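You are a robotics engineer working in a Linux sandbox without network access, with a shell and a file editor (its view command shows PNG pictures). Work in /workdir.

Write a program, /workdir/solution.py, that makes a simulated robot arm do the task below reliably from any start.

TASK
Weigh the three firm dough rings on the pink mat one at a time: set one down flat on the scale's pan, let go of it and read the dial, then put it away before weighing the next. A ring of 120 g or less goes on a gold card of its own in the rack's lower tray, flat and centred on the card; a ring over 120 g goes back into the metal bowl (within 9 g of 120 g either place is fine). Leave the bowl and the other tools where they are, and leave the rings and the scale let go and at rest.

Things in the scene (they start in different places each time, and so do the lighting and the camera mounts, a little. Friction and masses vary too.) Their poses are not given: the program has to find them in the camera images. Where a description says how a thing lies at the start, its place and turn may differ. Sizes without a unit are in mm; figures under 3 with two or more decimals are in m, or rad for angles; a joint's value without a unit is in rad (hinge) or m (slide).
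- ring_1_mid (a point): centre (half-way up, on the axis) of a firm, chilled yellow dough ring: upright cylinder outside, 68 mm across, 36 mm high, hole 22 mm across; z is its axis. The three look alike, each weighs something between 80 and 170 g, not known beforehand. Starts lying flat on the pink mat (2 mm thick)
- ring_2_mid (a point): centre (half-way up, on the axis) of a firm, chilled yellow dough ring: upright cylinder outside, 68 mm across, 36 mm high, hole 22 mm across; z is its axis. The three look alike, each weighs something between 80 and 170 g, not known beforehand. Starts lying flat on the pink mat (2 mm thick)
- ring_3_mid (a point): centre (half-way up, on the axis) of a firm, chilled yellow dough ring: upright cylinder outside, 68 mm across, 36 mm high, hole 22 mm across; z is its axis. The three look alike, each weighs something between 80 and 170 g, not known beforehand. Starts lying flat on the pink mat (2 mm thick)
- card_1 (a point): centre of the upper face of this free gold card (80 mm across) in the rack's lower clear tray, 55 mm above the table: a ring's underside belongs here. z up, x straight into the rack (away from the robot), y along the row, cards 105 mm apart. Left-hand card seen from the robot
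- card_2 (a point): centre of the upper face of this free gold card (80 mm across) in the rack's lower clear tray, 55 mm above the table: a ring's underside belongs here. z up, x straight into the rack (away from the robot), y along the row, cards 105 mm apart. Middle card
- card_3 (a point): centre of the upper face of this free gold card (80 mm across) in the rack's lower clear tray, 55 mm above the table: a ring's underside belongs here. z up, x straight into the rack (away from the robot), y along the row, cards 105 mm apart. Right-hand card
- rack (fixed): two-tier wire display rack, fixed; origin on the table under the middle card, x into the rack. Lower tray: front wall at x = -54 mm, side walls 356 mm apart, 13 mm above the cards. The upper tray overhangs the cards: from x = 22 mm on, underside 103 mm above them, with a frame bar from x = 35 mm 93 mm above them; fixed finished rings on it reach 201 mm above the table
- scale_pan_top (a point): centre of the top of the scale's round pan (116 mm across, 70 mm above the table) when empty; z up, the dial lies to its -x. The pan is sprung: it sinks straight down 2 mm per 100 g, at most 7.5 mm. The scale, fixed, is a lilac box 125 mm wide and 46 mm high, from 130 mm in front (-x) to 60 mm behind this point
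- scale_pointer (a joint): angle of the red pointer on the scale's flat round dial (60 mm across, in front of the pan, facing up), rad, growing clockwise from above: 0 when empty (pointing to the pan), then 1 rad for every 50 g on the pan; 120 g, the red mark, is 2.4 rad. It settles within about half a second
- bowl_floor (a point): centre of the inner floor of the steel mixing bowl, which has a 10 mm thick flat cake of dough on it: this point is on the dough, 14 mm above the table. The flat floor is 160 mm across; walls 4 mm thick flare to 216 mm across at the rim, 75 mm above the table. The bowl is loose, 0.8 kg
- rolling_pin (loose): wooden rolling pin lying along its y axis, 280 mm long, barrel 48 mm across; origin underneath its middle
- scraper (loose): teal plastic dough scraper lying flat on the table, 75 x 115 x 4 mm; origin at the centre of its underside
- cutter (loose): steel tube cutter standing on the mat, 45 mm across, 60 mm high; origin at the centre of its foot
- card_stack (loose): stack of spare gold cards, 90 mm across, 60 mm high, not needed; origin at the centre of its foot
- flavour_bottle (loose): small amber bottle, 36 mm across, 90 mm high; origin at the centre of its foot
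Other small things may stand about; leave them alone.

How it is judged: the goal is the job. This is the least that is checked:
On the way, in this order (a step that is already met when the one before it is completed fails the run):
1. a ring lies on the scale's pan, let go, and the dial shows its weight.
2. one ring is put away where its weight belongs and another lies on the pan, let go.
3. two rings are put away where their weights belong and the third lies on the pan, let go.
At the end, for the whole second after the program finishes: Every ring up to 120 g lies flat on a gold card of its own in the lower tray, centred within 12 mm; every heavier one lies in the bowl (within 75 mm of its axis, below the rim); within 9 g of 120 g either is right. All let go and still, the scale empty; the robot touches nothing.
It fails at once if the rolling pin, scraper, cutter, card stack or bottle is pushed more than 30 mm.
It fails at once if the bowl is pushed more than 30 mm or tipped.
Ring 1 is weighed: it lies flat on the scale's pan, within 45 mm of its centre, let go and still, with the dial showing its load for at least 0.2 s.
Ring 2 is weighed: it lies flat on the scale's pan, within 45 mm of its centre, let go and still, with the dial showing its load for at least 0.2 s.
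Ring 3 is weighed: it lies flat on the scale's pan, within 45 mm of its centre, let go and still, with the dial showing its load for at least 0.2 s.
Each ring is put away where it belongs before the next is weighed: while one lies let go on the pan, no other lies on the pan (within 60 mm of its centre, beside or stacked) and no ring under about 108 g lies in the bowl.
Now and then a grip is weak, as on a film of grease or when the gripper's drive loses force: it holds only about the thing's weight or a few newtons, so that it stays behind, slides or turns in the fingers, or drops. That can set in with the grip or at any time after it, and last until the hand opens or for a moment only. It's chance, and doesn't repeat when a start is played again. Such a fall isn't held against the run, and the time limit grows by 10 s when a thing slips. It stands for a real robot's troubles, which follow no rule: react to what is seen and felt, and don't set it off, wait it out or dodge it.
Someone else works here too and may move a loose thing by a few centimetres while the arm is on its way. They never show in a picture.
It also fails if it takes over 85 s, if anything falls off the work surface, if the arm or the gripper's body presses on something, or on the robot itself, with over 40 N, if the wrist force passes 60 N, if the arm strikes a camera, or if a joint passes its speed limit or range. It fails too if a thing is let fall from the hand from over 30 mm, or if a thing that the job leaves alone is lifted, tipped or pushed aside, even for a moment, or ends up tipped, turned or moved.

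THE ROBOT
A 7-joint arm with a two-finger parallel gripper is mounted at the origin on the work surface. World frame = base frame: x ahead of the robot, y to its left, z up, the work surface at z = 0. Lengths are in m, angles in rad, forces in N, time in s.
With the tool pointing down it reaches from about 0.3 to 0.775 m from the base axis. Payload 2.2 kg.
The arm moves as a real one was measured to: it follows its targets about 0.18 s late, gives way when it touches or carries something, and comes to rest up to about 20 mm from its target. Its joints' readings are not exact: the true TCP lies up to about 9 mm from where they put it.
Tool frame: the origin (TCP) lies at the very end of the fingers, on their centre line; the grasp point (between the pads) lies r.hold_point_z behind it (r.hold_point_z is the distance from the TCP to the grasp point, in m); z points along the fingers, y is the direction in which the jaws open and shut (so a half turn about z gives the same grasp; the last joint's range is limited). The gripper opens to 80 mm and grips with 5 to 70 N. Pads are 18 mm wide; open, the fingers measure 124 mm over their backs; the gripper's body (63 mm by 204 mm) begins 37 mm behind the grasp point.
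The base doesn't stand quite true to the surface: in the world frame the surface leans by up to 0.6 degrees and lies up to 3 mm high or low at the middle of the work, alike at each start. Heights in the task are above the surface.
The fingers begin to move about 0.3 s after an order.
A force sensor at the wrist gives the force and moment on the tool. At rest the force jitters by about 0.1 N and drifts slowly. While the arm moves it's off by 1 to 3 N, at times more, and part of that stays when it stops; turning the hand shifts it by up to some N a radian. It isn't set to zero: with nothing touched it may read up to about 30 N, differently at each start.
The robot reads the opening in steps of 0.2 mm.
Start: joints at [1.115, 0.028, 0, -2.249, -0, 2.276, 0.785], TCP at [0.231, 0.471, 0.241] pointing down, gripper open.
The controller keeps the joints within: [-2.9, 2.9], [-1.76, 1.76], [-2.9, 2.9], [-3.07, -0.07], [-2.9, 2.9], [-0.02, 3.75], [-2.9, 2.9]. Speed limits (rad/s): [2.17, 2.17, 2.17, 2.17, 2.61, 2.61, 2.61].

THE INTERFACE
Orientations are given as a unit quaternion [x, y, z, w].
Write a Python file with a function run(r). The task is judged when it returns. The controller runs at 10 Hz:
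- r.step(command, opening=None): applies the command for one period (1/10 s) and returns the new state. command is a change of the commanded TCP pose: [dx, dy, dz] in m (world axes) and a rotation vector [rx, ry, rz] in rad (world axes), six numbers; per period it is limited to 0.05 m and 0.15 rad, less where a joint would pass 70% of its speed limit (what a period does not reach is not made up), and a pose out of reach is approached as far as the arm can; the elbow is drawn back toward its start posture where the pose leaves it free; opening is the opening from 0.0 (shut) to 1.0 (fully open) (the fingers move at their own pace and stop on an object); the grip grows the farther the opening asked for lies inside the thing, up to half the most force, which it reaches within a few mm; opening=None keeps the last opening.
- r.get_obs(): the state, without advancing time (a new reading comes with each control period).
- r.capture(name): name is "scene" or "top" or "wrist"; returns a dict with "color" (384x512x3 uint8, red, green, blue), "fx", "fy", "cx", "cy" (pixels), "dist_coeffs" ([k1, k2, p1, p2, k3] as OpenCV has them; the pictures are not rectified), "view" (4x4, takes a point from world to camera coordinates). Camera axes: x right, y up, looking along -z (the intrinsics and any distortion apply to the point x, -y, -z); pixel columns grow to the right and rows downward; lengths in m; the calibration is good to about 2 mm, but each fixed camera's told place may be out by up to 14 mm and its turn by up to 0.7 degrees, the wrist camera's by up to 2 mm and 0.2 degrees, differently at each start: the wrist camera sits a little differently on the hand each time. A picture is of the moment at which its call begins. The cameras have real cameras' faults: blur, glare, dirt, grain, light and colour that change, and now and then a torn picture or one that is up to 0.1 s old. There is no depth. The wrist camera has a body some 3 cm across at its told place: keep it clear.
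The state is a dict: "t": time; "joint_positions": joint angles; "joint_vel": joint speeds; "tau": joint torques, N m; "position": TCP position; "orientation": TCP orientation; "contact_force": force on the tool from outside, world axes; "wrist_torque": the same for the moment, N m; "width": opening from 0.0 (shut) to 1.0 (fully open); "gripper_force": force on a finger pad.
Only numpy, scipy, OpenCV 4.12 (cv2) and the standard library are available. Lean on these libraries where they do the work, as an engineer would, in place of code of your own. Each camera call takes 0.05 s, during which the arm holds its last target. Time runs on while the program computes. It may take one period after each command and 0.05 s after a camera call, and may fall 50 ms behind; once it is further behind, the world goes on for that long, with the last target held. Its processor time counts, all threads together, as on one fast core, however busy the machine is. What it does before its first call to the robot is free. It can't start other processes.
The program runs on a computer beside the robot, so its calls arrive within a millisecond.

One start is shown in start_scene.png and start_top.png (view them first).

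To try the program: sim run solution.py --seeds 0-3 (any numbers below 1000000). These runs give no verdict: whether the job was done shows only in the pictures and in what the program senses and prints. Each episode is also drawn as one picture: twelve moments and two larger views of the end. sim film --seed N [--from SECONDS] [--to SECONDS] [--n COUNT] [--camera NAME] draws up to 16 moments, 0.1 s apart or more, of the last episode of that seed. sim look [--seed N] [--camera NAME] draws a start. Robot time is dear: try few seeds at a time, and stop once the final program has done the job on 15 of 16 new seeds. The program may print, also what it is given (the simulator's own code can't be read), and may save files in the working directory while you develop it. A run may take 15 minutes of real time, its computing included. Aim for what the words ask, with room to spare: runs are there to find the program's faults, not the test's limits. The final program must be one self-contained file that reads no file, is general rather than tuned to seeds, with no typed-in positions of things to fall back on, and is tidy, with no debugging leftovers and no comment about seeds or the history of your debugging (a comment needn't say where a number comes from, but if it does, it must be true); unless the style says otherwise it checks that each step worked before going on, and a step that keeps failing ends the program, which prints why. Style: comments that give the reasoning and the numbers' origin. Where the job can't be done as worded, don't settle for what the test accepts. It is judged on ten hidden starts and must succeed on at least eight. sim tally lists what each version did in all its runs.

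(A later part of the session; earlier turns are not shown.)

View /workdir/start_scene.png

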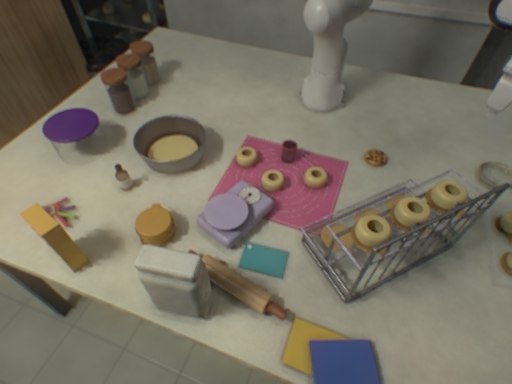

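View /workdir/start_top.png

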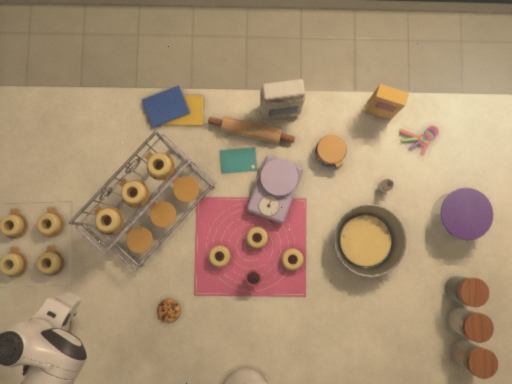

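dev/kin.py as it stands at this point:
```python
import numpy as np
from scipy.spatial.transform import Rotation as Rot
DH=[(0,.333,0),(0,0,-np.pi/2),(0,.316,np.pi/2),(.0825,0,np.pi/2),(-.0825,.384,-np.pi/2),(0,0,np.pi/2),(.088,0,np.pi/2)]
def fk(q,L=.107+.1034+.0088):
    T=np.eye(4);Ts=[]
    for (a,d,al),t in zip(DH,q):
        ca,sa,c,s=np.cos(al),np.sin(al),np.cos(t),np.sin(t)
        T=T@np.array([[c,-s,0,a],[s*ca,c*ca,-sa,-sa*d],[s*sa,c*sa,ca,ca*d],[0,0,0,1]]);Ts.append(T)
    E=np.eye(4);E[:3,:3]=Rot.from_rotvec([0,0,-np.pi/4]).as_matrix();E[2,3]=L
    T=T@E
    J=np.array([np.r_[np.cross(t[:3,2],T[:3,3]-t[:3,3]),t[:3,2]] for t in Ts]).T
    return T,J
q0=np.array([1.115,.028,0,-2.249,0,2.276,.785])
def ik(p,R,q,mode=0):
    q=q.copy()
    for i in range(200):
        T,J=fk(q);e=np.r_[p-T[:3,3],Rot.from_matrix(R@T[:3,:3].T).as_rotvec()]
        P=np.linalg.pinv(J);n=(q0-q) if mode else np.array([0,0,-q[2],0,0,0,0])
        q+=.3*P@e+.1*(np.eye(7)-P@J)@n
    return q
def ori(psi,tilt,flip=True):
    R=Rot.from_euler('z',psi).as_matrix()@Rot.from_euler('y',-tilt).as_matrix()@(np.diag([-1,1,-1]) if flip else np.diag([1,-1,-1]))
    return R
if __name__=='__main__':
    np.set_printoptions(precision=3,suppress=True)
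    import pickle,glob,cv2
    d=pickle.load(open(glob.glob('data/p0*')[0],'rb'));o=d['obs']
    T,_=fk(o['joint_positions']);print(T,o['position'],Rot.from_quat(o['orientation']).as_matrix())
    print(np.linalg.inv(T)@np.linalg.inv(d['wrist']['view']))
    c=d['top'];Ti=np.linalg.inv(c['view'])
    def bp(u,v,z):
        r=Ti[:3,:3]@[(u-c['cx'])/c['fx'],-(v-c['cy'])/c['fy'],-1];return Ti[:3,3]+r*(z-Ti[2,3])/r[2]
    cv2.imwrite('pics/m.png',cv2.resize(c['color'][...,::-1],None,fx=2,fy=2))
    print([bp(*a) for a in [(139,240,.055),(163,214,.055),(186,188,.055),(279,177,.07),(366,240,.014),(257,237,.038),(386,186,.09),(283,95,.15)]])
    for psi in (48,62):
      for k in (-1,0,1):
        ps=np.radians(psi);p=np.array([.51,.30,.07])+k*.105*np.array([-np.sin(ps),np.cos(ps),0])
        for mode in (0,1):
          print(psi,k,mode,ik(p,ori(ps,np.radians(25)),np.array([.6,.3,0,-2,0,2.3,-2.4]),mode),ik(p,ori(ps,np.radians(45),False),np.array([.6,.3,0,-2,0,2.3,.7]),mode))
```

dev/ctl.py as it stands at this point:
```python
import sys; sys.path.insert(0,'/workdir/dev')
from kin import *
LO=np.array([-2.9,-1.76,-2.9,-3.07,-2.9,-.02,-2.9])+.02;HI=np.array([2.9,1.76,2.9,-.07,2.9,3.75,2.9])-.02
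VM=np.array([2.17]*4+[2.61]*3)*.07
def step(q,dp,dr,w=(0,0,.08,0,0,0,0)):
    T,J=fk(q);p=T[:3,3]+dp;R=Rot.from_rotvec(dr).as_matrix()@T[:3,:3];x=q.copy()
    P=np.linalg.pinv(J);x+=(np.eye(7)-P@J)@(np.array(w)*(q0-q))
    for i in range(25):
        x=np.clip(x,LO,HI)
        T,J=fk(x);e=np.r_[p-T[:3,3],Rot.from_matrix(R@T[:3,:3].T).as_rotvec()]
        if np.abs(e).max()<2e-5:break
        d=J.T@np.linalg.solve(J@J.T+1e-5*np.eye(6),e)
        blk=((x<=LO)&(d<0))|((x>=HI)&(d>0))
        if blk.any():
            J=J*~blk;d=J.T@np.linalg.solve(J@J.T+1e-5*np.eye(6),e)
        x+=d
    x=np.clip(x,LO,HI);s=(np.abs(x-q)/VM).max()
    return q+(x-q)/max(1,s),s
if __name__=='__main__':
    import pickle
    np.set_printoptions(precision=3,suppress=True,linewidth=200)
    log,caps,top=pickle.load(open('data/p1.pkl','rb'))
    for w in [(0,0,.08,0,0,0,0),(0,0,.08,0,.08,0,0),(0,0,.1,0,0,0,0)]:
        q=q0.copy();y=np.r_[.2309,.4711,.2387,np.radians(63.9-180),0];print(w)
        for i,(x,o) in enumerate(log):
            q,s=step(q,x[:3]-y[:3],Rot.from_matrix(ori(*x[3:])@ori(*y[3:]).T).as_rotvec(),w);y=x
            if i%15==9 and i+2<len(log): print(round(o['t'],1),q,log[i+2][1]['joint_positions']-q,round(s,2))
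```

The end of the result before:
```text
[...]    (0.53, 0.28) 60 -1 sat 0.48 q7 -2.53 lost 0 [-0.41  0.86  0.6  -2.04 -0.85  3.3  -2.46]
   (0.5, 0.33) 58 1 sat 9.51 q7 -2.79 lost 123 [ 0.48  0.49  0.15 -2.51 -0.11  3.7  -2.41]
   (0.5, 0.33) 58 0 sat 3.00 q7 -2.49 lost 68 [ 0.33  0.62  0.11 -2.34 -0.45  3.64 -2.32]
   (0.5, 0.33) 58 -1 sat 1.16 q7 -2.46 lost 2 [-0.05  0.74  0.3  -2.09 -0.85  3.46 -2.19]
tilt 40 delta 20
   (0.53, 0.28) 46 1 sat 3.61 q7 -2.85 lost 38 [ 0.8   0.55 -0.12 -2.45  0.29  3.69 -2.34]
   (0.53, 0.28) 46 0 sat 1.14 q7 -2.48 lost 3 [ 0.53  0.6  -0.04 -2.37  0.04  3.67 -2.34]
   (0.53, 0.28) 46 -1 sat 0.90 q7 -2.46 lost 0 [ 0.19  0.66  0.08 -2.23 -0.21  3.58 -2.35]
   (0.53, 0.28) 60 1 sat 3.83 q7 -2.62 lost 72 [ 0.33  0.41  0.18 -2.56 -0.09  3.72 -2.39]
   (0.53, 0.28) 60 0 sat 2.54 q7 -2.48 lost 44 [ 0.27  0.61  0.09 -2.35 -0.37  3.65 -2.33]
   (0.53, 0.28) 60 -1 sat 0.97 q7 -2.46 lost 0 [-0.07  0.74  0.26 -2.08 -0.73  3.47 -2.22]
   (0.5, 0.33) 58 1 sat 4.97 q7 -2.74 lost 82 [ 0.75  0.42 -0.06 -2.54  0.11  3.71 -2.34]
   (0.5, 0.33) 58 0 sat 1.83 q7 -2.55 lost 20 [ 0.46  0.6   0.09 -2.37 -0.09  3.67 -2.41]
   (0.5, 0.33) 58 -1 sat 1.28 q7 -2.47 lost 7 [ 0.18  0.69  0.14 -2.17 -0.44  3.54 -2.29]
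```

```bash
cd /workdir; mkdir -p data/tops; for i in 5 6 7 8 9 10; do cp pics/look_$i.png data/tops/$((i-4)).png; done; for s in $(seq 7 24); do f=$(sim look --seed $s --camera top | sed 's/picture: //'); mv $f data/tops/$s.png; done
cat > dev/col.py <<'E'
import cv2,numpy as np,pickle
rows=[]
import matplotlib; matplotlib.use('Agg'); import matplotlib.pyplot as plt
E
python3 dev/col.py; python3 -c "
import cv2,numpy as np
ims=[cv2.imread('data/tops/%d.png'%i)[70:340,50:430] for i in range(7,23)]
cv2.imwrite('pics/m.png',np.vstack([np.hstack(ims[i:i+4]) for i in (0,4,8,12)]))
import pickle
log,caps,top=pickle.load(open('data/p1.pkl','rb'));d={c[0]:c for c in caps}
def show(im,pts):
    im=cv2.blur(im.astype(np.float32),(3,3))+2
    for n,(u,v) in pts.items():
        R,G,B=im[v,u];print(n,im[v,u].round(),'log R/G %.2f  G/B %.2f'%(np.log(R/G),np.log(G/B)))
show(top['color'],dict(table=(300,320),mat=(215,280),ring=(234,238),card=(160,220),card2=(135,245),cake=(375,245),pan=(293,170),dial=(286,204),stack=(350,158),pin=(270,136)))
print();show(d['ring']['color'] if 0 else d['ring'][2]['color'],dict(table=(470,150),mat=(300,100),ringtop=(230,200),side=(230,175),shade=(110,280),shade2=(150,290),rim=(90,12),cut=(165,70)))
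print();show(d['c2'][2]['color'],dict(table=(300,50),card=(300,210),card2=(300,240),tray=(235,230),ring=(465,320),ring2=(465,312)))
print();show(d['pan'][2]['color'],dict(table=(400,80),pan=(220,200),box=(140,90),dial=(235,45),ptr=(216,72)))
"
```

View /workdir/pics/m.png

```text
table [124. 123. 112.] log R/G 0.01  G/B 0.09
mat [99. 57. 69.] log R/G 0.56  G/B -0.20
ring [161. 146. 102.] log R/G 0.10  G/B 0.36
card [148. 124.  86.] log R/G 0.18  G/B 0.36
card2 [165. 136.  87.] log R/G 0.20  G/B 0.44
cake [149. 137.  96.] log R/G 0.09  G/B 0.36
pan [138. 131. 147.] log R/G 0.05  G/B -0.11
dial [160. 158. 148.] log R/G 0.01  G/B 0.06
stack [138. 111.  64.] log R/G 0.22  G/B 0.55
pin [138. 111.  83.] log R/G 0.22  G/B 0.29

table [245. 233. 217.] log R/G 0.05  G/B 0.07
mat [245. 149. 178.] log R/G 0.50  G/B -0.18
ringtop [251. 230. 156.] log R/G 0.09  G/B 0.39
side [239. 201. 136.] log R/G 0.17  G/B 0.39
shade [177. 132.  89.] log R/G 0.29  G/B 0.40
shade2 [160. 102.  73.] log R/G 0.45  G/B 0.33
rim [223.  79.  77.] log R/G 1.03  G/B 0.03
cut [174.  98. 117.] log R/G 0.57  G/B -0.17

table [244. 231. 214.] log R/G 0.05  G/B 0.08
card [239. 183.  96.] log R/G 0.26  G/B 0.64
card2 [140.  97.  46.] log R/G 0.36  G/B 0.74
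tray [205. 187. 170.] log R/G 0.09  G/B 0.10
ring [200. 169. 112.] log R/G 0.17  G/B 0.42
ring2 [178. 149.  95.] log R/G 0.18  G/B 0.45

table [223. 205. 186.] log R/G 0.09  G/B 0.10
pan [204. 178. 199.] log R/G 0.14  G/B -0.11
box [204. 179. 198.] log R/G 0.13  G/B -0.10
dial [233. 220. 206.] log R/G 0.06  G/B 0.07
ptr [172.  94.  86.] log R/G 0.61  G/B 0.08
Traceback (most recent call last):
  File "/workdir/dev/col.py", line 3, in <module>
    import matplotlib; matplotlib.use('Agg'); import matplotlib.pyplot as plt
    ^^^^^^^^^^^^^^^^^
ModuleNotFoundError: No module named 'matplotlib'
```

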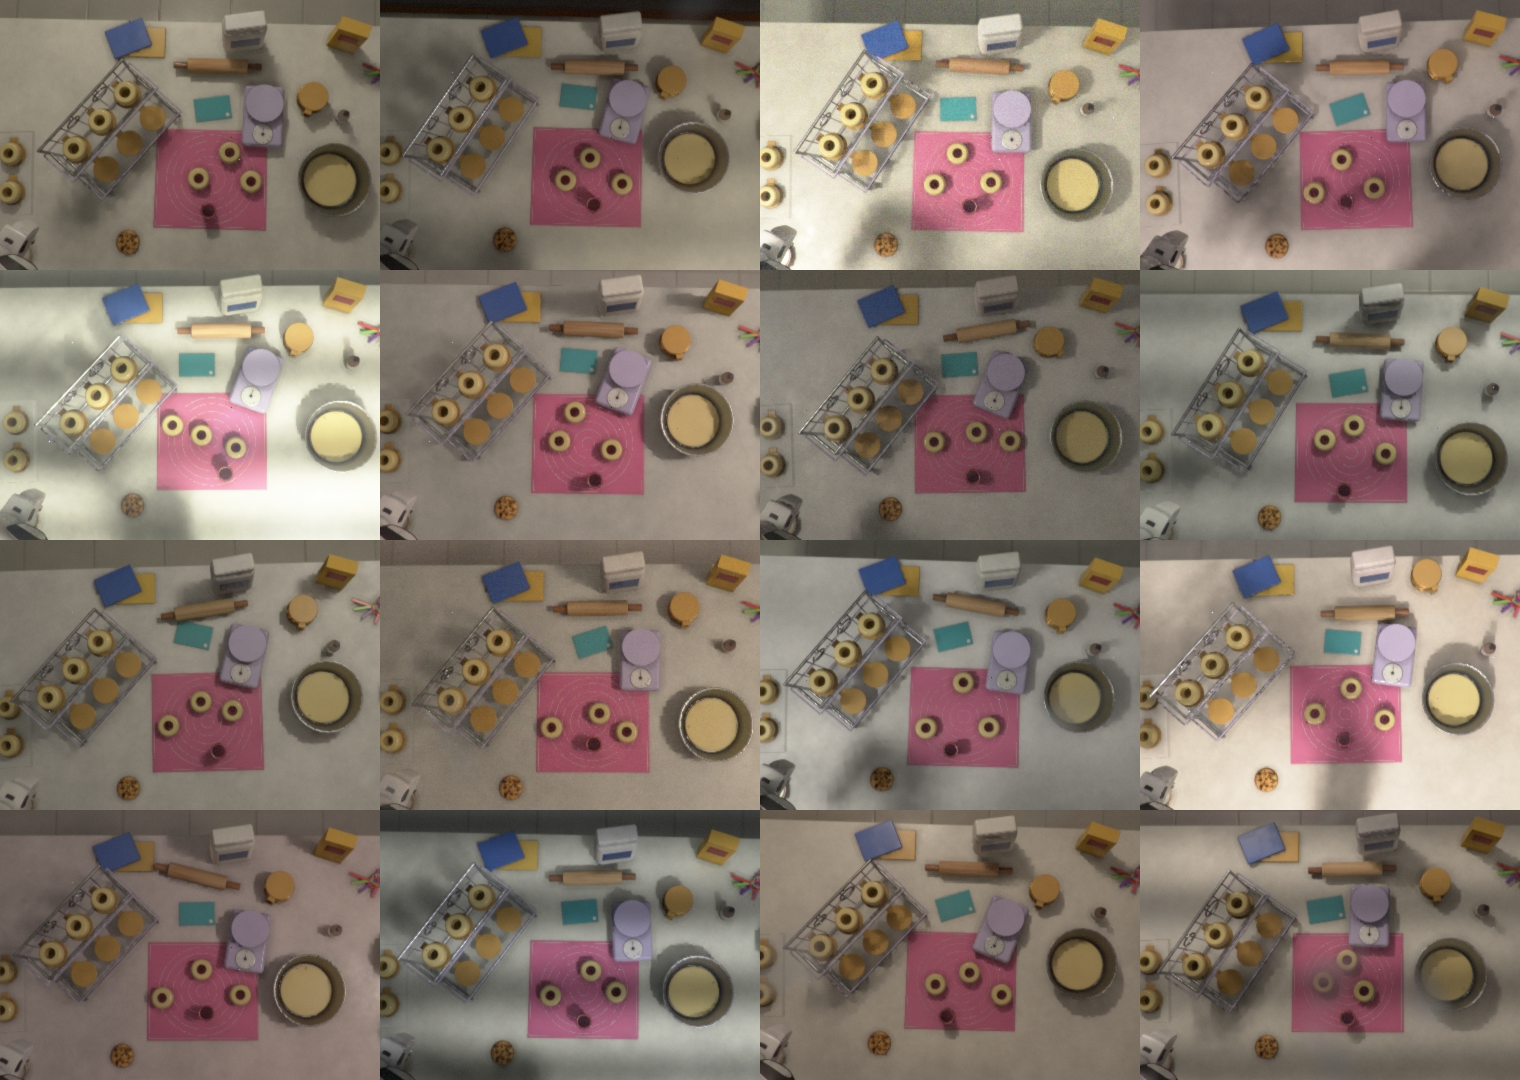

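```bash
cd /workdir; cat > dev/part_vision.py <<'E'
from collections import deque

import cv2
import numpy as np
from scipy.optimize import least_squares
from scipy.spatial.transform import Rotation

cv2.setNumThreads(1)

# Sizes from the task description (m).
RING_R, RING_H = 0.034, 0.036
MAT_Z = 0.002
CARD_R, CARD_Z, CARD_PITCH = 0.040, 0.055, 0.105
PAN_R, PAN_Z = 0.058, 0.070
DIAL_R, DIAL_Z = 0.030, 0.047
CAKE_Z = 0.014
CUTTER_R, CUTTER_H = 0.0225, 0.060
GRAMS_PER_RAD, LIMIT_GRAMS = 50.0, 120.0
# Sizes measured in the camera pictures (m).
RING_EDGE = 0.008
DIAL_TO_PAN = 0.096
CAKE_R = 0.076
UP = np.array([0.0, 0.0, 1.0])


def heading(angle):
    return np.array([np.cos(angle), np.sin(angle), 0.0])


def bearing(v):
    return np.arctan2(v[1], v[0])


def wrap(angle):
    return (angle + np.pi) % (2 * np.pi) - np.pi


def at_height(p, z):
    return np.array([p[0], p[1], z])


def apart(p, q):
    """Horizontal distance."""
    return float(np.hypot(p[0] - q[0], p[1] - q[1]))


def circle(radius, n=48):
    a = np.linspace(0, 2 * np.pi, n, endpoint=False)
    return radius * np.c_[np.cos(a), np.sin(a), np.zeros(n)]


# Points on a ring's outside, about its centre: a cylinder with rounded edges.
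RING_SKIN = np.vstack([
    circle(RING_R - RING_EDGE * (1 - np.cos(a)), 72)
    + side * UP * (RING_H / 2 - RING_EDGE * (1 - np.sin(a)))
    for side in (-1, 1) for a in np.linspace(0, np.pi / 2, 6)])


class Picture:
    def __init__(self, shot):
        self.K = np.array([[shot["fx"], 0, shot["cx"]], [0, shot["fy"], shot["cy"]], [0, 0, 1]])
        self.P = self.K @ np.diag([1, -1, -1]) @ np.asarray(shot["view"])[:3]
        self.eye = np.linalg.inv(shot["view"])[:3, 3]
        rgb = cv2.undistort(shot["color"], self.K, np.asarray(shot["dist_coeffs"], float))
        self.valid = cv2.erode((rgb.max(axis=2) > 0).astype(np.uint8), np.ones((5, 5)), borderValue=0)
        rgb = cv2.GaussianBlur(rgb.astype(np.float32), (0, 0), 0.8)
        log_r, log_g, log_b = cv2.split(cv2.log(rgb + 0.05 * rgb.mean() + 1))
        self.red, self.yellow, self.light = log_r - log_g, log_g - log_b, log_g

    def project(self, points):
        h = points @ self.P[:, :3].T + self.P[:, 3]
        return h[..., :2] / np.maximum(h[..., 2:], 1e-3)

    def hide(self, points):
        hull = cv2.convexHull(np.clip(self.project(points), -3000, 3000).astype(np.int32))
        cv2.fillConvexPoly(self.valid, hull, 0)

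    def sample(self, image, pixels):
        pixels = pixels.astype(np.float32)
        return cv2.remap(image, pixels[..., 0], pixels[..., 1], cv2.INTER_LINEAR)


class Plan:
    def __init__(self, picture, centre, half, cell):
        self.picture, self.cell = picture, cell
        ticks = np.arange(-round(half / cell), round(half / cell) + 1) * cell
        x, y = np.meshgrid(ticks, ticks, indexing="ij")
        self.points = np.dstack([x, y, 0 * x]) + centre
        self.radius = np.hypot(x, y)
        self.pixels = picture.project(self.points)
        self.valid = self.map(picture.valid).astype(np.float32)

    def map(self, image):
        return self.picture.sample(image, self.pixels)

    def mean(self, image, inner, outer, seen=0.25):
        n = int(outer / self.cell) + 1
        d = np.hypot(*np.mgrid[-n:n + 1, -n:n + 1]) * self.cell
        kernel = ((d >= inner) & (d <= outer)).astype(np.float32)
        kernel /= kernel.sum()
        total, share = (cv2.filter2D(m, -1, kernel, borderType=cv2.BORDER_CONSTANT)
                        for m in (self.map(image) * self.valid, self.valid))
        return total / np.where(share > seen, share, np.nan)

    def contrast(self, image, radius, band, depth=None):
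        return (self.mean(image, radius - (depth or band), radius)
                - self.mean(image, radius, radius + band))

    def peak(self, score, within=np.inf):
        score = np.where((self.radius <= within) & np.isfinite(score), score, -np.inf)
        best = np.unravel_index(np.argmax(score), score.shape)
        return self.points[best].copy(), float(score[best])

    def distance(self, point):
        return np.linalg.norm(self.points[..., :2] - point[:2], axis=2)


def survey(picture):
    """Rough places of everything, from the top camera."""
    plan_at = lambda z: Plan(picture, np.array([0.5, 0.0, z]), 0.6, 0.004)
    table = plan_at(0.0)
    red, yellow = (c - np.median(table.map(c)[table.valid > 0]) for c in (picture.red, picture.yellow))
    pink = np.clip(np.minimum(red, -2 * yellow), 0, 0.3)
    lilac = np.clip(-yellow - np.maximum(0.8 * (np.abs(red) - 0.1), 0), 0, 0.15)
    found = {}

    plan = plan_at(MAT_Z + RING_H)
    score = (plan.mean(yellow - red, 0.016, 0.030) - plan.mean(yellow - red, 0.038, 0.050))
    score[~(plan.mean(pink, 0.038, 0.060) > 0.08)] = np.nan
    found["rings"] = []
    for _ in range(3):
        place, strength = plan.peak(score)
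        found["rings"].append(place - UP * RING_H / 2)
        found.setdefault("s", []).append(strength)
        score[plan.distance(place) < 2 * RING_R] = np.nan

    plan = plan_at(CAKE_Z)
    score = plan.mean(np.clip(yellow - red, 0, 0.2), 0, CAKE_R) + 0.2 * plan.contrast(picture.light, CAKE_R, 0.012)
    found["bowl"], s = plan.peak(score)
    found["s"].append(s)

    plan = plan_at(PAN_Z)
    pan, s = plan.peak(plan.mean(lilac, 0, PAN_R))
    found["s"].append(s)
    plan = Plan(picture, at_height(pan, DIAL_Z), 0.2, 0.002)
    score = (plan.mean(lilac, DIAL_R, DIAL_R + 0.012) - plan.mean(lilac, 0, DIAL_R)
             + 0.2 * plan.contrast(picture.light, DIAL_R, 0.012, 0.02))
    found["dial"], s = plan.peak(score, DIAL_TO_PAN + 0.03)
    found["s"].append(s)
    found["scale_yaw"] = bearing(pan - found["dial"])

    plan = plan_at(CARD_Z)
    gold = np.clip(np.minimum(yellow, 2.5 * red), 0, 0.4)
    score = plan.contrast(gold, CARD_R, 0.014, CARD_R)
    score -= 0.5 * np.maximum(plan.mean(picture.light, 0.018, 0.032) - plan.mean(picture.light, 0, 0.012), 0)
    score = np.nan_to_num(score)
    rows = []
    for angle in np.radians(np.arange(0, 180, 2)):
        dx, dy, _ = heading(angle) * CARD_PITCH / plan.cell
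        ends = [cv2.warpAffine(score, np.array([[1, 0, k * dy], [0, 1, k * dx]]), score.shape) for k in (-1, 1)]
        rows.append((*plan.peak(np.minimum(score, np.minimum(*ends)) + 0.3 * (score + sum(ends))), angle))
    middle, s, angle = max(rows, key=lambda row: row[1])
    found["s"].append(s)
    into = angle - np.pi / 2
    found["rack"], found["rack_yaw"] = middle, into if heading(into) @ middle > 0 else wrap(into + np.pi)
    return found


def trace(picture, image, pixels, normals, reach, weakest):
    """Along each normal, where `image` falls most steeply, and whether that is a real edge."""
    steps = np.arange(-reach - 2, reach + 2.1, 0.5)
    lines = pixels[:, None] + steps[:, None] * normals[:, None]
    values = picture.sample(image, lines)
    valid = picture.sample(picture.valid, lines) > 0
    fall = np.where(valid[:, :-8] & valid[:, 8:], values[:, :-8] - values[:, 8:], 0)
    best = fall.argmax(axis=1)
    seen = valid[:, len(steps) // 2]
    edge = seen & (fall.max(axis=1) > weakest)
    return pixels + steps[4:-4][best, None] * normals, edge, seen


def fit_outline(picture, image, outline, start, slack, weakest, reach=0.010):
    """outline(pose, eye) -> points in object frame & image normals"""
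    pose = np.array(start, float)
    slack = np.asarray(slack)
    scale = picture.K[0, 0] / np.linalg.norm(pose[:3] - picture.eye)
    for span in (reach, 0.6 * reach, 0.003, 0.002):
        points, normals = outline(picture, pose)
        edges, good, seen = trace(picture, image, picture.project(placed(points, pose)), normals,
                                  max(3, round(span * scale)), weakest)
        if good.sum() < 12:
            return None

        def misses(x):
            return ((picture.project(placed(points[good], x)) - edges[good]) * normals[good]).sum(axis=1)

        pose = least_squares(lambda x: np.r_[misses(x), (x - start) / slack], pose, x_scale=slack,
                             loss="cauchy", f_scale=max(1.0, 0.25 * span * scale), max_nfev=8).x
    hits = (np.abs(misses(pose)) < max(1.5, 0.001 * scale)).sum()
    return pose, hits / seen.sum(), hits / len(seen)


def placed(points, pose):
    """pose: x y z [rotation vector]"""
    return pose[:3] + (points if len(pose) == 3 else Rotation.from_rotvec(pose[3:]).apply(points))


def ring_outline(picture, pose):
    normals = circle(1.0, 64)[:, :2]
    return RING_SKIN[(picture.project(placed(RING_SKIN, pose)) @ normals.T).argmax(axis=0)], normals


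def discs_outline(radius, centres=((0, 0, 0),)):
    rim = circle(radius)
    points = np.vstack([rim + c for c in centres])
    tangents = np.tile(np.cross(UP, rim), (len(centres), 1))

    def outline(picture, pose):
        along = picture.project(placed(points + 0.01 * tangents, pose)) - picture.project(placed(points, pose))
        along /= np.linalg.norm(along, axis=1, keepdims=True)
        return points, np.c_[-along[:, 1], along[:, 0]]
    return outline
E
cat > dev/t_top.py <<'E'
from part_vision import *
import pickle,glob,time
np.set_printoptions(precision=3,suppress=True,linewidth=200)
log,caps,top=pickle.load(open('../data/p1.pkl','rb'))
ims=[]
for i in range(1,25):
    sh=dict(top);sh['color']=cv2.imread('../data/tops/%d.png'%i)[...,::-1].copy()
    t=time.time();p=Picture(sh);f=survey(p);t=time.time()-t
    im=sh['color'][...,::-1].copy()
    def dr(c,r):cv2.polylines(im,[p.project(circle(r)+c).round().astype(np.int32)],True,(0,255,0),1)
    for c in f['rings']:dr(c,RING_R)
    dr(f['bowl'],CAKE_R);dr(f['dial'],DIAL_R);dr(at_height(f['dial']+DIAL_TO_PAN*heading(f['scale_yaw']),PAN_Z),PAN_R)
    for k in(-1,0,1):dr(f['rack']+k*.105*heading(f['rack_yaw']+np.pi/2),CARD_R)
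    print(i,round(t,2),np.array(f['s']),f['rack'],np.degrees([f['rack_yaw'],f['scale_yaw']]),f['dial'],f['bowl'])
    ims.append(im[110:310,70:430])
cv2.imwrite('../pics/m.png',np.vstack([np.hstack(ims[i:i+4]) for i in range(0,24,4)]))
E
cd dev; python3 t_top.py
```

View /workdir/pics/m.png

```text
1 0.33 [0.842 0.833 0.805 0.29  0.15  0.151 0.559] [0.544 0.308 0.055] [ 60.   -11.56] [ 0.568 -0.15   0.047] [ 0.492 -0.356  0.014]
2 0.31 [0.919 0.915 0.893 0.299 0.15  0.153 0.537] [0.544 0.252 0.055] [ 48.    -22.521] [ 0.59  -0.174  0.047] [ 0.488 -0.38   0.014]
3 0.3 [0.897 0.895 0.888 0.314 0.15  0.16  0.526] [0.588 0.308 0.055] [ 54.    -20.095] [ 0.59  -0.11   0.047] [ 0.468 -0.412  0.014]
4 0.29 [0.917 0.909 0.829 0.31  0.15  0.14  0.569] [0.532 0.276 0.055] [ 50.    -17.199] [ 0.544 -0.054  0.047] [ 0.476 -0.372  0.014]
5 0.29 [0.877 0.873 0.843 0.31  0.15  0.135 0.405] [0.572 0.3   0.055] [ 50.    -21.801] [ 0.588 -0.104  0.047] [ 0.476 -0.304  0.014]
6 0.29 [0.898 0.871 0.83  0.297 0.148 0.136 0.581] [0.512 0.264 0.055] [ 52.    -14.349] [ 0.582 -0.094  0.047] [ 0.472 -0.404  0.014]
7 0.29 [0.931 0.904 0.88  0.307 0.15  0.152 0.575] [0.548 0.224 0.055] [48.    -1.245] [ 0.58  -0.186  0.047] [ 0.44  -0.4    0.014]
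8 0.26 [0.941 0.938 0.894 0.3   0.15  0.151 0.601] [0.568 0.28  0.055] [ 58.    -13.392] [ 0.6   -0.116  0.047] [ 0.508 -0.336  0.014]
9 0.29 [0.86  0.859 0.813 0.284 0.15  0.117 0.469] [0.58  0.24  0.055] [58.  0.] [ 0.564 -0.152  0.047] [ 0.428 -0.348  0.014]
10 0.3 [0.871 0.87  0.774 0.301 0.15  0.138 0.582] [0.54  0.24  0.055] [50.     1.273] [ 0.594 -0.198  0.047] [ 0.492 -0.376  0.014]
11 0.29 [0.73  0.698 0.638 0.252 0.148 0.114 0.475] [0.54  0.232 0.055] [ 46.    -17.592] [ 0.606 -0.15   0.047] [ 0.484 -0.42   0.014]
12 0.29 [0.902 0.895 0.892 0.283 0.15  0.156 0.581] [0.572 0.256 0.055] [ 50.    -18.435] [ 0.6   -0.108  0.047] [ 0.532 -0.344  0.014]
13 0.29 [0.851 0.836 0.807 0.292 0.149 0.142 0.475] [0.532 0.224 0.055] [ 52.    -23.025] [ 0.592 -0.098  0.047] [ 0.48  -0.376  0.014]
14 0.3 [0.894 0.874 0.866 0.304 0.149 0.167 0.574] [0.556 0.248 0.055] [60.    -1.302] [ 0.568 -0.182  0.047] [ 0.412 -0.388  0.014]
15 0.3 [0.875 0.866 0.854 0.298 0.149 0.149 0.587] [0.528 0.296 0.055] [ 50.    -11.821] [ 0.582 -0.118  0.047] [ 0.512 -0.38   0.014]
16 0.3 [0.895 0.874 0.866 0.27  0.15  0.134 0.59 ] [0.524 0.236 0.055] [52.     2.603] [ 0.568 -0.18   0.047] [ 0.428 -0.404  0.014]
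17 0.25 [0.895 0.828 0.823 0.255 0.15  0.146 0.572] [0.576 0.268 0.055] [52.    -7.943] [ 0.562 -0.136  0.047] [ 0.512 -0.356  0.014]
18 0.29 [0.859 0.848 0.82  0.306 0.15  0.135 0.591] [0.544 0.304 0.055] [50.   -6.34] [ 0.582 -0.154  0.047] [ 0.508 -0.352  0.014]
19 0.29 [0.916 0.913 0.863 0.312 0.15  0.147 0.569] [0.564 0.292 0.055] [48.    -7.943] [ 0.534 -0.132  0.047] [ 0.44  -0.324  0.014]
20 0.29 [0.933 0.909 0.902 0.303 0.15  0.117 0.587] [0.572 0.292 0.055] [54.     5.315] [ 0.566 -0.156  0.047] [ 0.436 -0.348  0.014]
21 0.29 [0.935 0.873 0.853 0.328 0.15  0.128 0.598] [0.584 0.268 0.055] [ 46.    -22.521] [ 0.574 -0.098  0.047] [ 0.52  -0.364  0.014]
22 0.29 [0.876 0.488 0.349 0.243 0.15  0.151 0.585] [0.548 0.284 0.055] [56.    -1.273] [ 0.61  -0.082  0.047] [ 0.488 -0.332  0.014]
23 0.28 [0.938 0.915 0.839 0.186 0.149 0.158 0.551] [0.584 0.248 0.055] [ 48.    -16.113] [ 0.546 -0.17   0.047] [ 0.456 -0.344  0.014]
24 0.29 [0.929 0.91  0.886 0.312 0.15  0.14  0.461] [0.556 0.316 0.055] [ 54.    -20.095] [ 0.59  -0.082  0.047] [ 0.436 -0.308  0.014]
```

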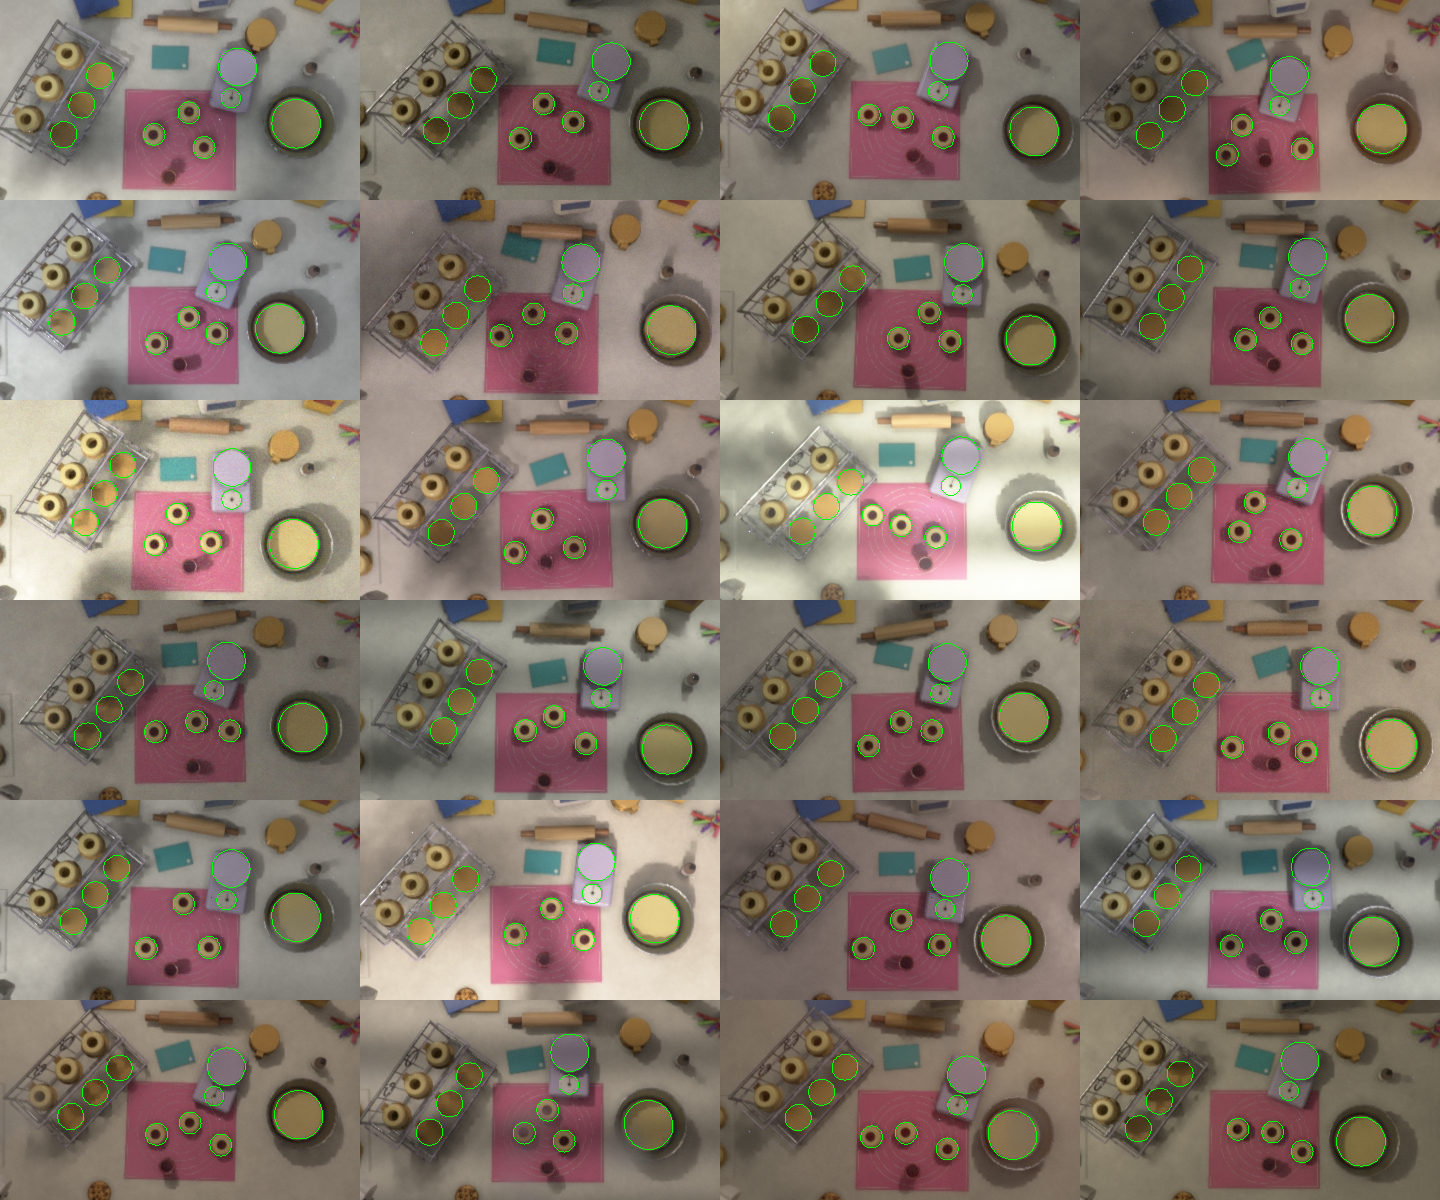

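```bash
cd /workdir/dev; cat > t_w.py <<'E'
import part_vision as V
from part_vision import *
import pickle,glob,time
np.set_printoptions(precision=4,suppress=True,linewidth=200)
log,caps,top=pickle.load(open('../data/p1.pkl','rb'));d={c[0]:c for c in caps}
f=survey(Picture(top));print(f)
ims={}
def pic(n):
    p=Picture(d[n][2]);ims.setdefault(n,cv2.resize(cv2.undistort(d[n][2]['color'],p.K,d[n][2]['dist_coeffs'])[...,::-1],None,fx=2,fy=2,interpolation=cv2.INTER_CUBIC));p.valid[298:,:110]=0;p.valid[298:,330:]=0;return p
def dr(n,p,o,pose):
    for u in p.project(placed(o(p,pose)[0],pose)):cv2.circle(ims[n],tuple((u*2+.5).round().astype(int)),1,(255,0,0),-1)
for E in (.004,.006,.008,.010,.012):
  V.RING_SKIN = np.vstack([circle(RING_R - E * (1 - np.cos(a)), 72)+ side * UP * (RING_H / 2 - E * (1 - np.sin(a))) for side in (-1, 1) for a in np.linspace(0, np.pi / 2, 6)])
  for n in('mat','ring','ring2'):
    p=pic(n);g=min(f['rings'],key=lambda c:apart(c,[.45,.05]))
    t=time.time();pl=Plan(p,g,.1,.002);c,s=pl.peak(pl.contrast(p.yellow,RING_R+.002,.01,.018),.05)
    r=fit_outline(p,p.yellow,ring_outline,c,[.02,.02,.01],.08);print(E,n,c,s,r,time.time()-t)
    if E==.008:dr(n,p,ring_outline,r[0])
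for n in('mat','pan'):
    p=pic(n);pl=Plan(p,f['dial'],.09,.002);c,s=pl.peak(pl.contrast(p.yellow,DIAL_R,.01,.02),.05)
    o=discs_outline(DIAL_R);r=fit_outline(p,p.yellow,o,c,[.02,.02,.01],.04,.005);print(n,c,s,r);dr(n,p,o,r[0])
    r=fit_outline(p,p.light,o,c,[.02,.02,.01],.1,.003);print(n,c,s,r)
for n in ('pan','pan2'):
    p=pic(n);o=discs_outline(PAN_R);r=fit_outline(p,-p.yellow,o,at_height(c+.096*heading(f['scale_yaw']),.07),[.02,.02,.01],.04,.008);print(n,r);dr(n,p,o,r[0])
for n in('c0','c1','c2','c2b'):
    p=pic(n);o=discs_outline(CARD_R,[(0,k*.105,0) for k in(-1,0,1)])
    pl=Plan(p,f['rack'],.1,.002);c,s=pl.peak(pl.contrast(p.yellow,CARD_R,.01,.02),.05)
    r=fit_outline(p,p.yellow,o,np.r_[c,0,0,f['rack_yaw']],[.02,.02,.01,.002,.002,.05],.08);print(n,c,s,r);dr(n,p,o,r[0])
cv2.imwrite('../pics/m.png',np.vstack([np.hstack([ims['mat'],ims['ring2']]),np.hstack([ims['pan'],ims['c2']])]))
E
python3 t_w.py
```

View /workdir/pics/m.png

```text
{'rings': [array([0.452, 0.052, 0.02 ]), array([ 0.428, -0.092,  0.02 ]), array([ 0.516, -0.032,  0.02 ])], 's': [0.8881514668464661, 0.8634551167488098, 0.8364166617393494, 0.2931809425354004, 0.14997562766075134, 0.13416975736618042, 0.4060478210449219], 'bowl': array([ 0.456, -0.388,  0.014]), 'dial': array([ 0.59 , -0.118,  0.047]), 'scale_yaw': np.float64(-0.06965457372856829), 'rack': array([0.536, 0.284, 0.055]), 'rack_yaw': np.float64(0.8028514559173918)}
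0.004 mat [0.462 0.044 0.02 ] 0.4438745975494385 (array([0.4631, 0.0438, 0.0075]), np.float64(0.875), np.float64(0.875)) 0.020031452178955078
0.004 ring [0.462 0.048 0.02 ] 0.4453023374080658 (array([0.462 , 0.0477, 0.0118]), np.float64(0.859375), np.float64(0.859375)) 0.015155792236328125
0.004 ring2 [0.464 0.048 0.02 ] 0.40106430649757385 (array([0.4623, 0.0485, 0.0126]), np.float64(0.890625), np.float64(0.890625)) 0.015337228775024414
0.006 mat [0.462 0.044 0.02 ] 0.4438745975494385 (array([0.4621, 0.0435, 0.0113]), np.float64(0.96875), np.float64(0.96875)) 0.015060186386108398
0.006 ring [0.462 0.048 0.02 ] 0.4453023374080658 (array([0.4607, 0.048 , 0.0149]), np.float64(0.921875), np.float64(0.921875)) 0.01643204689025879
0.006 ring2 [0.464 0.048 0.02 ] 0.40106430649757385 (array([0.4609, 0.0489, 0.0152]), np.float64(0.890625), np.float64(0.890625)) 0.01475381851196289
0.008 mat [0.462 0.044 0.02 ] 0.4438745975494385 (array([0.4611, 0.0432, 0.0152]), np.float64(0.96875), np.float64(0.96875)) 0.01374673843383789
0.008 ring [0.462 0.048 0.02 ] 0.4453023374080658 (array([0.4594, 0.0483, 0.0178]), np.float64(0.984375), np.float64(0.984375)) 0.015089035034179688
0.008 ring2 [0.464 0.048 0.02 ] 0.40106430649757385 (array([0.4594, 0.0493, 0.0181]), np.float64(0.921875), np.float64(0.921875)) 0.013966560363769531
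0.01 mat [0.462 0.044 0.02 ] 0.4438745975494385 (array([0.4604, 0.043 , 0.0185]), np.float64(0.984375), np.float64(0.984375)) 0.013520479202270508
0.01 ring [0.462 0.048 0.02 ] 0.4453023374080658 (array([0.4583, 0.0486, 0.0206]), np.float64(0.984375), np.float64(0.984375)) 0.013665914535522461
0.01 ring2 [0.464 0.048 0.02 ] 0.40106430649757385 (array([0.4581, 0.0496, 0.0207]), np.float64(0.953125), np.float64(0.953125)) 0.014066457748413086
0.012 mat [0.462 0.044 0.02 ] 0.4438745975494385 (array([0.4594, 0.0428, 0.0223]), np.float64(1.0), np.float64(1.0)) 0.01536870002746582
0.012 ring [0.462 0.048 0.02 ] 0.4453023374080658 (array([0.4572, 0.0489, 0.0233]), np.float64(1.0), np.float64(1.0)) 0.013895750045776367
0.012 ring2 [0.464 0.048 0.02 ] 0.40106430649757385 (array([0.4565, 0.0499, 0.0235]), np.float64(0.9375), np.float64(0.9375)) 0.015218257904052734
mat [ 0.6   -0.132  0.047] 0.11767230927944183 (array([ 0.5825, -0.1206,  0.0696]), np.float64(0.9791666666666666), np.float64(0.9791666666666666))
mat [ 0.6   -0.132  0.047] 0.11767230927944183 (array([ 0.5965, -0.1292,  0.0515]), np.float64(0.9791666666666666), np.float64(0.9791666666666666))
pan [ 0.594 -0.128  0.047] 0.13598957657814026 (array([ 0.5927, -0.1258,  0.0594]), np.float64(1.0), np.float64(0.7291666666666666))
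pan [ 0.594 -0.128  0.047] 0.13598957657814026 (array([ 0.5927, -0.1269,  0.0514]), np.float64(0.9722222222222222), np.float64(0.7291666666666666))
pan (array([ 0.6862, -0.1343,  0.0727]), np.float64(0.5416666666666666), np.float64(0.5416666666666666))
pan2 (array([ 0.6867, -0.1281,  0.0726]), np.float64(0.7291666666666666), np.float64(0.7291666666666666))
c0 [0.544 0.284 0.055] 0.40232497453689575 (array([ 0.5354,  0.2817,  0.0617,  0.0068, -0.0446,  0.8172]), np.float64(0.7592592592592593), np.float64(0.5694444444444444))
c1 [0.542 0.286 0.055] 0.4160614013671875 (array([ 0.5344,  0.2818,  0.0613, -0.0003, -0.0009,  0.8271]), np.float64(0.6015037593984962), np.float64(0.5555555555555556))
c2 [0.536 0.284 0.055] 0.410273015499115 (array([ 0.5346,  0.28  ,  0.0575,  0.0124, -0.0326,  0.8261]), np.float64(0.7569444444444444), np.float64(0.7569444444444444))
c2b [0.536 0.282 0.055] 0.4072543978691101 (array([ 0.5349,  0.2795,  0.0569,  0.0102, -0.0361,  0.8209]), np.float64(0.7777777777777778), np.float64(0.7777777777777778))
```

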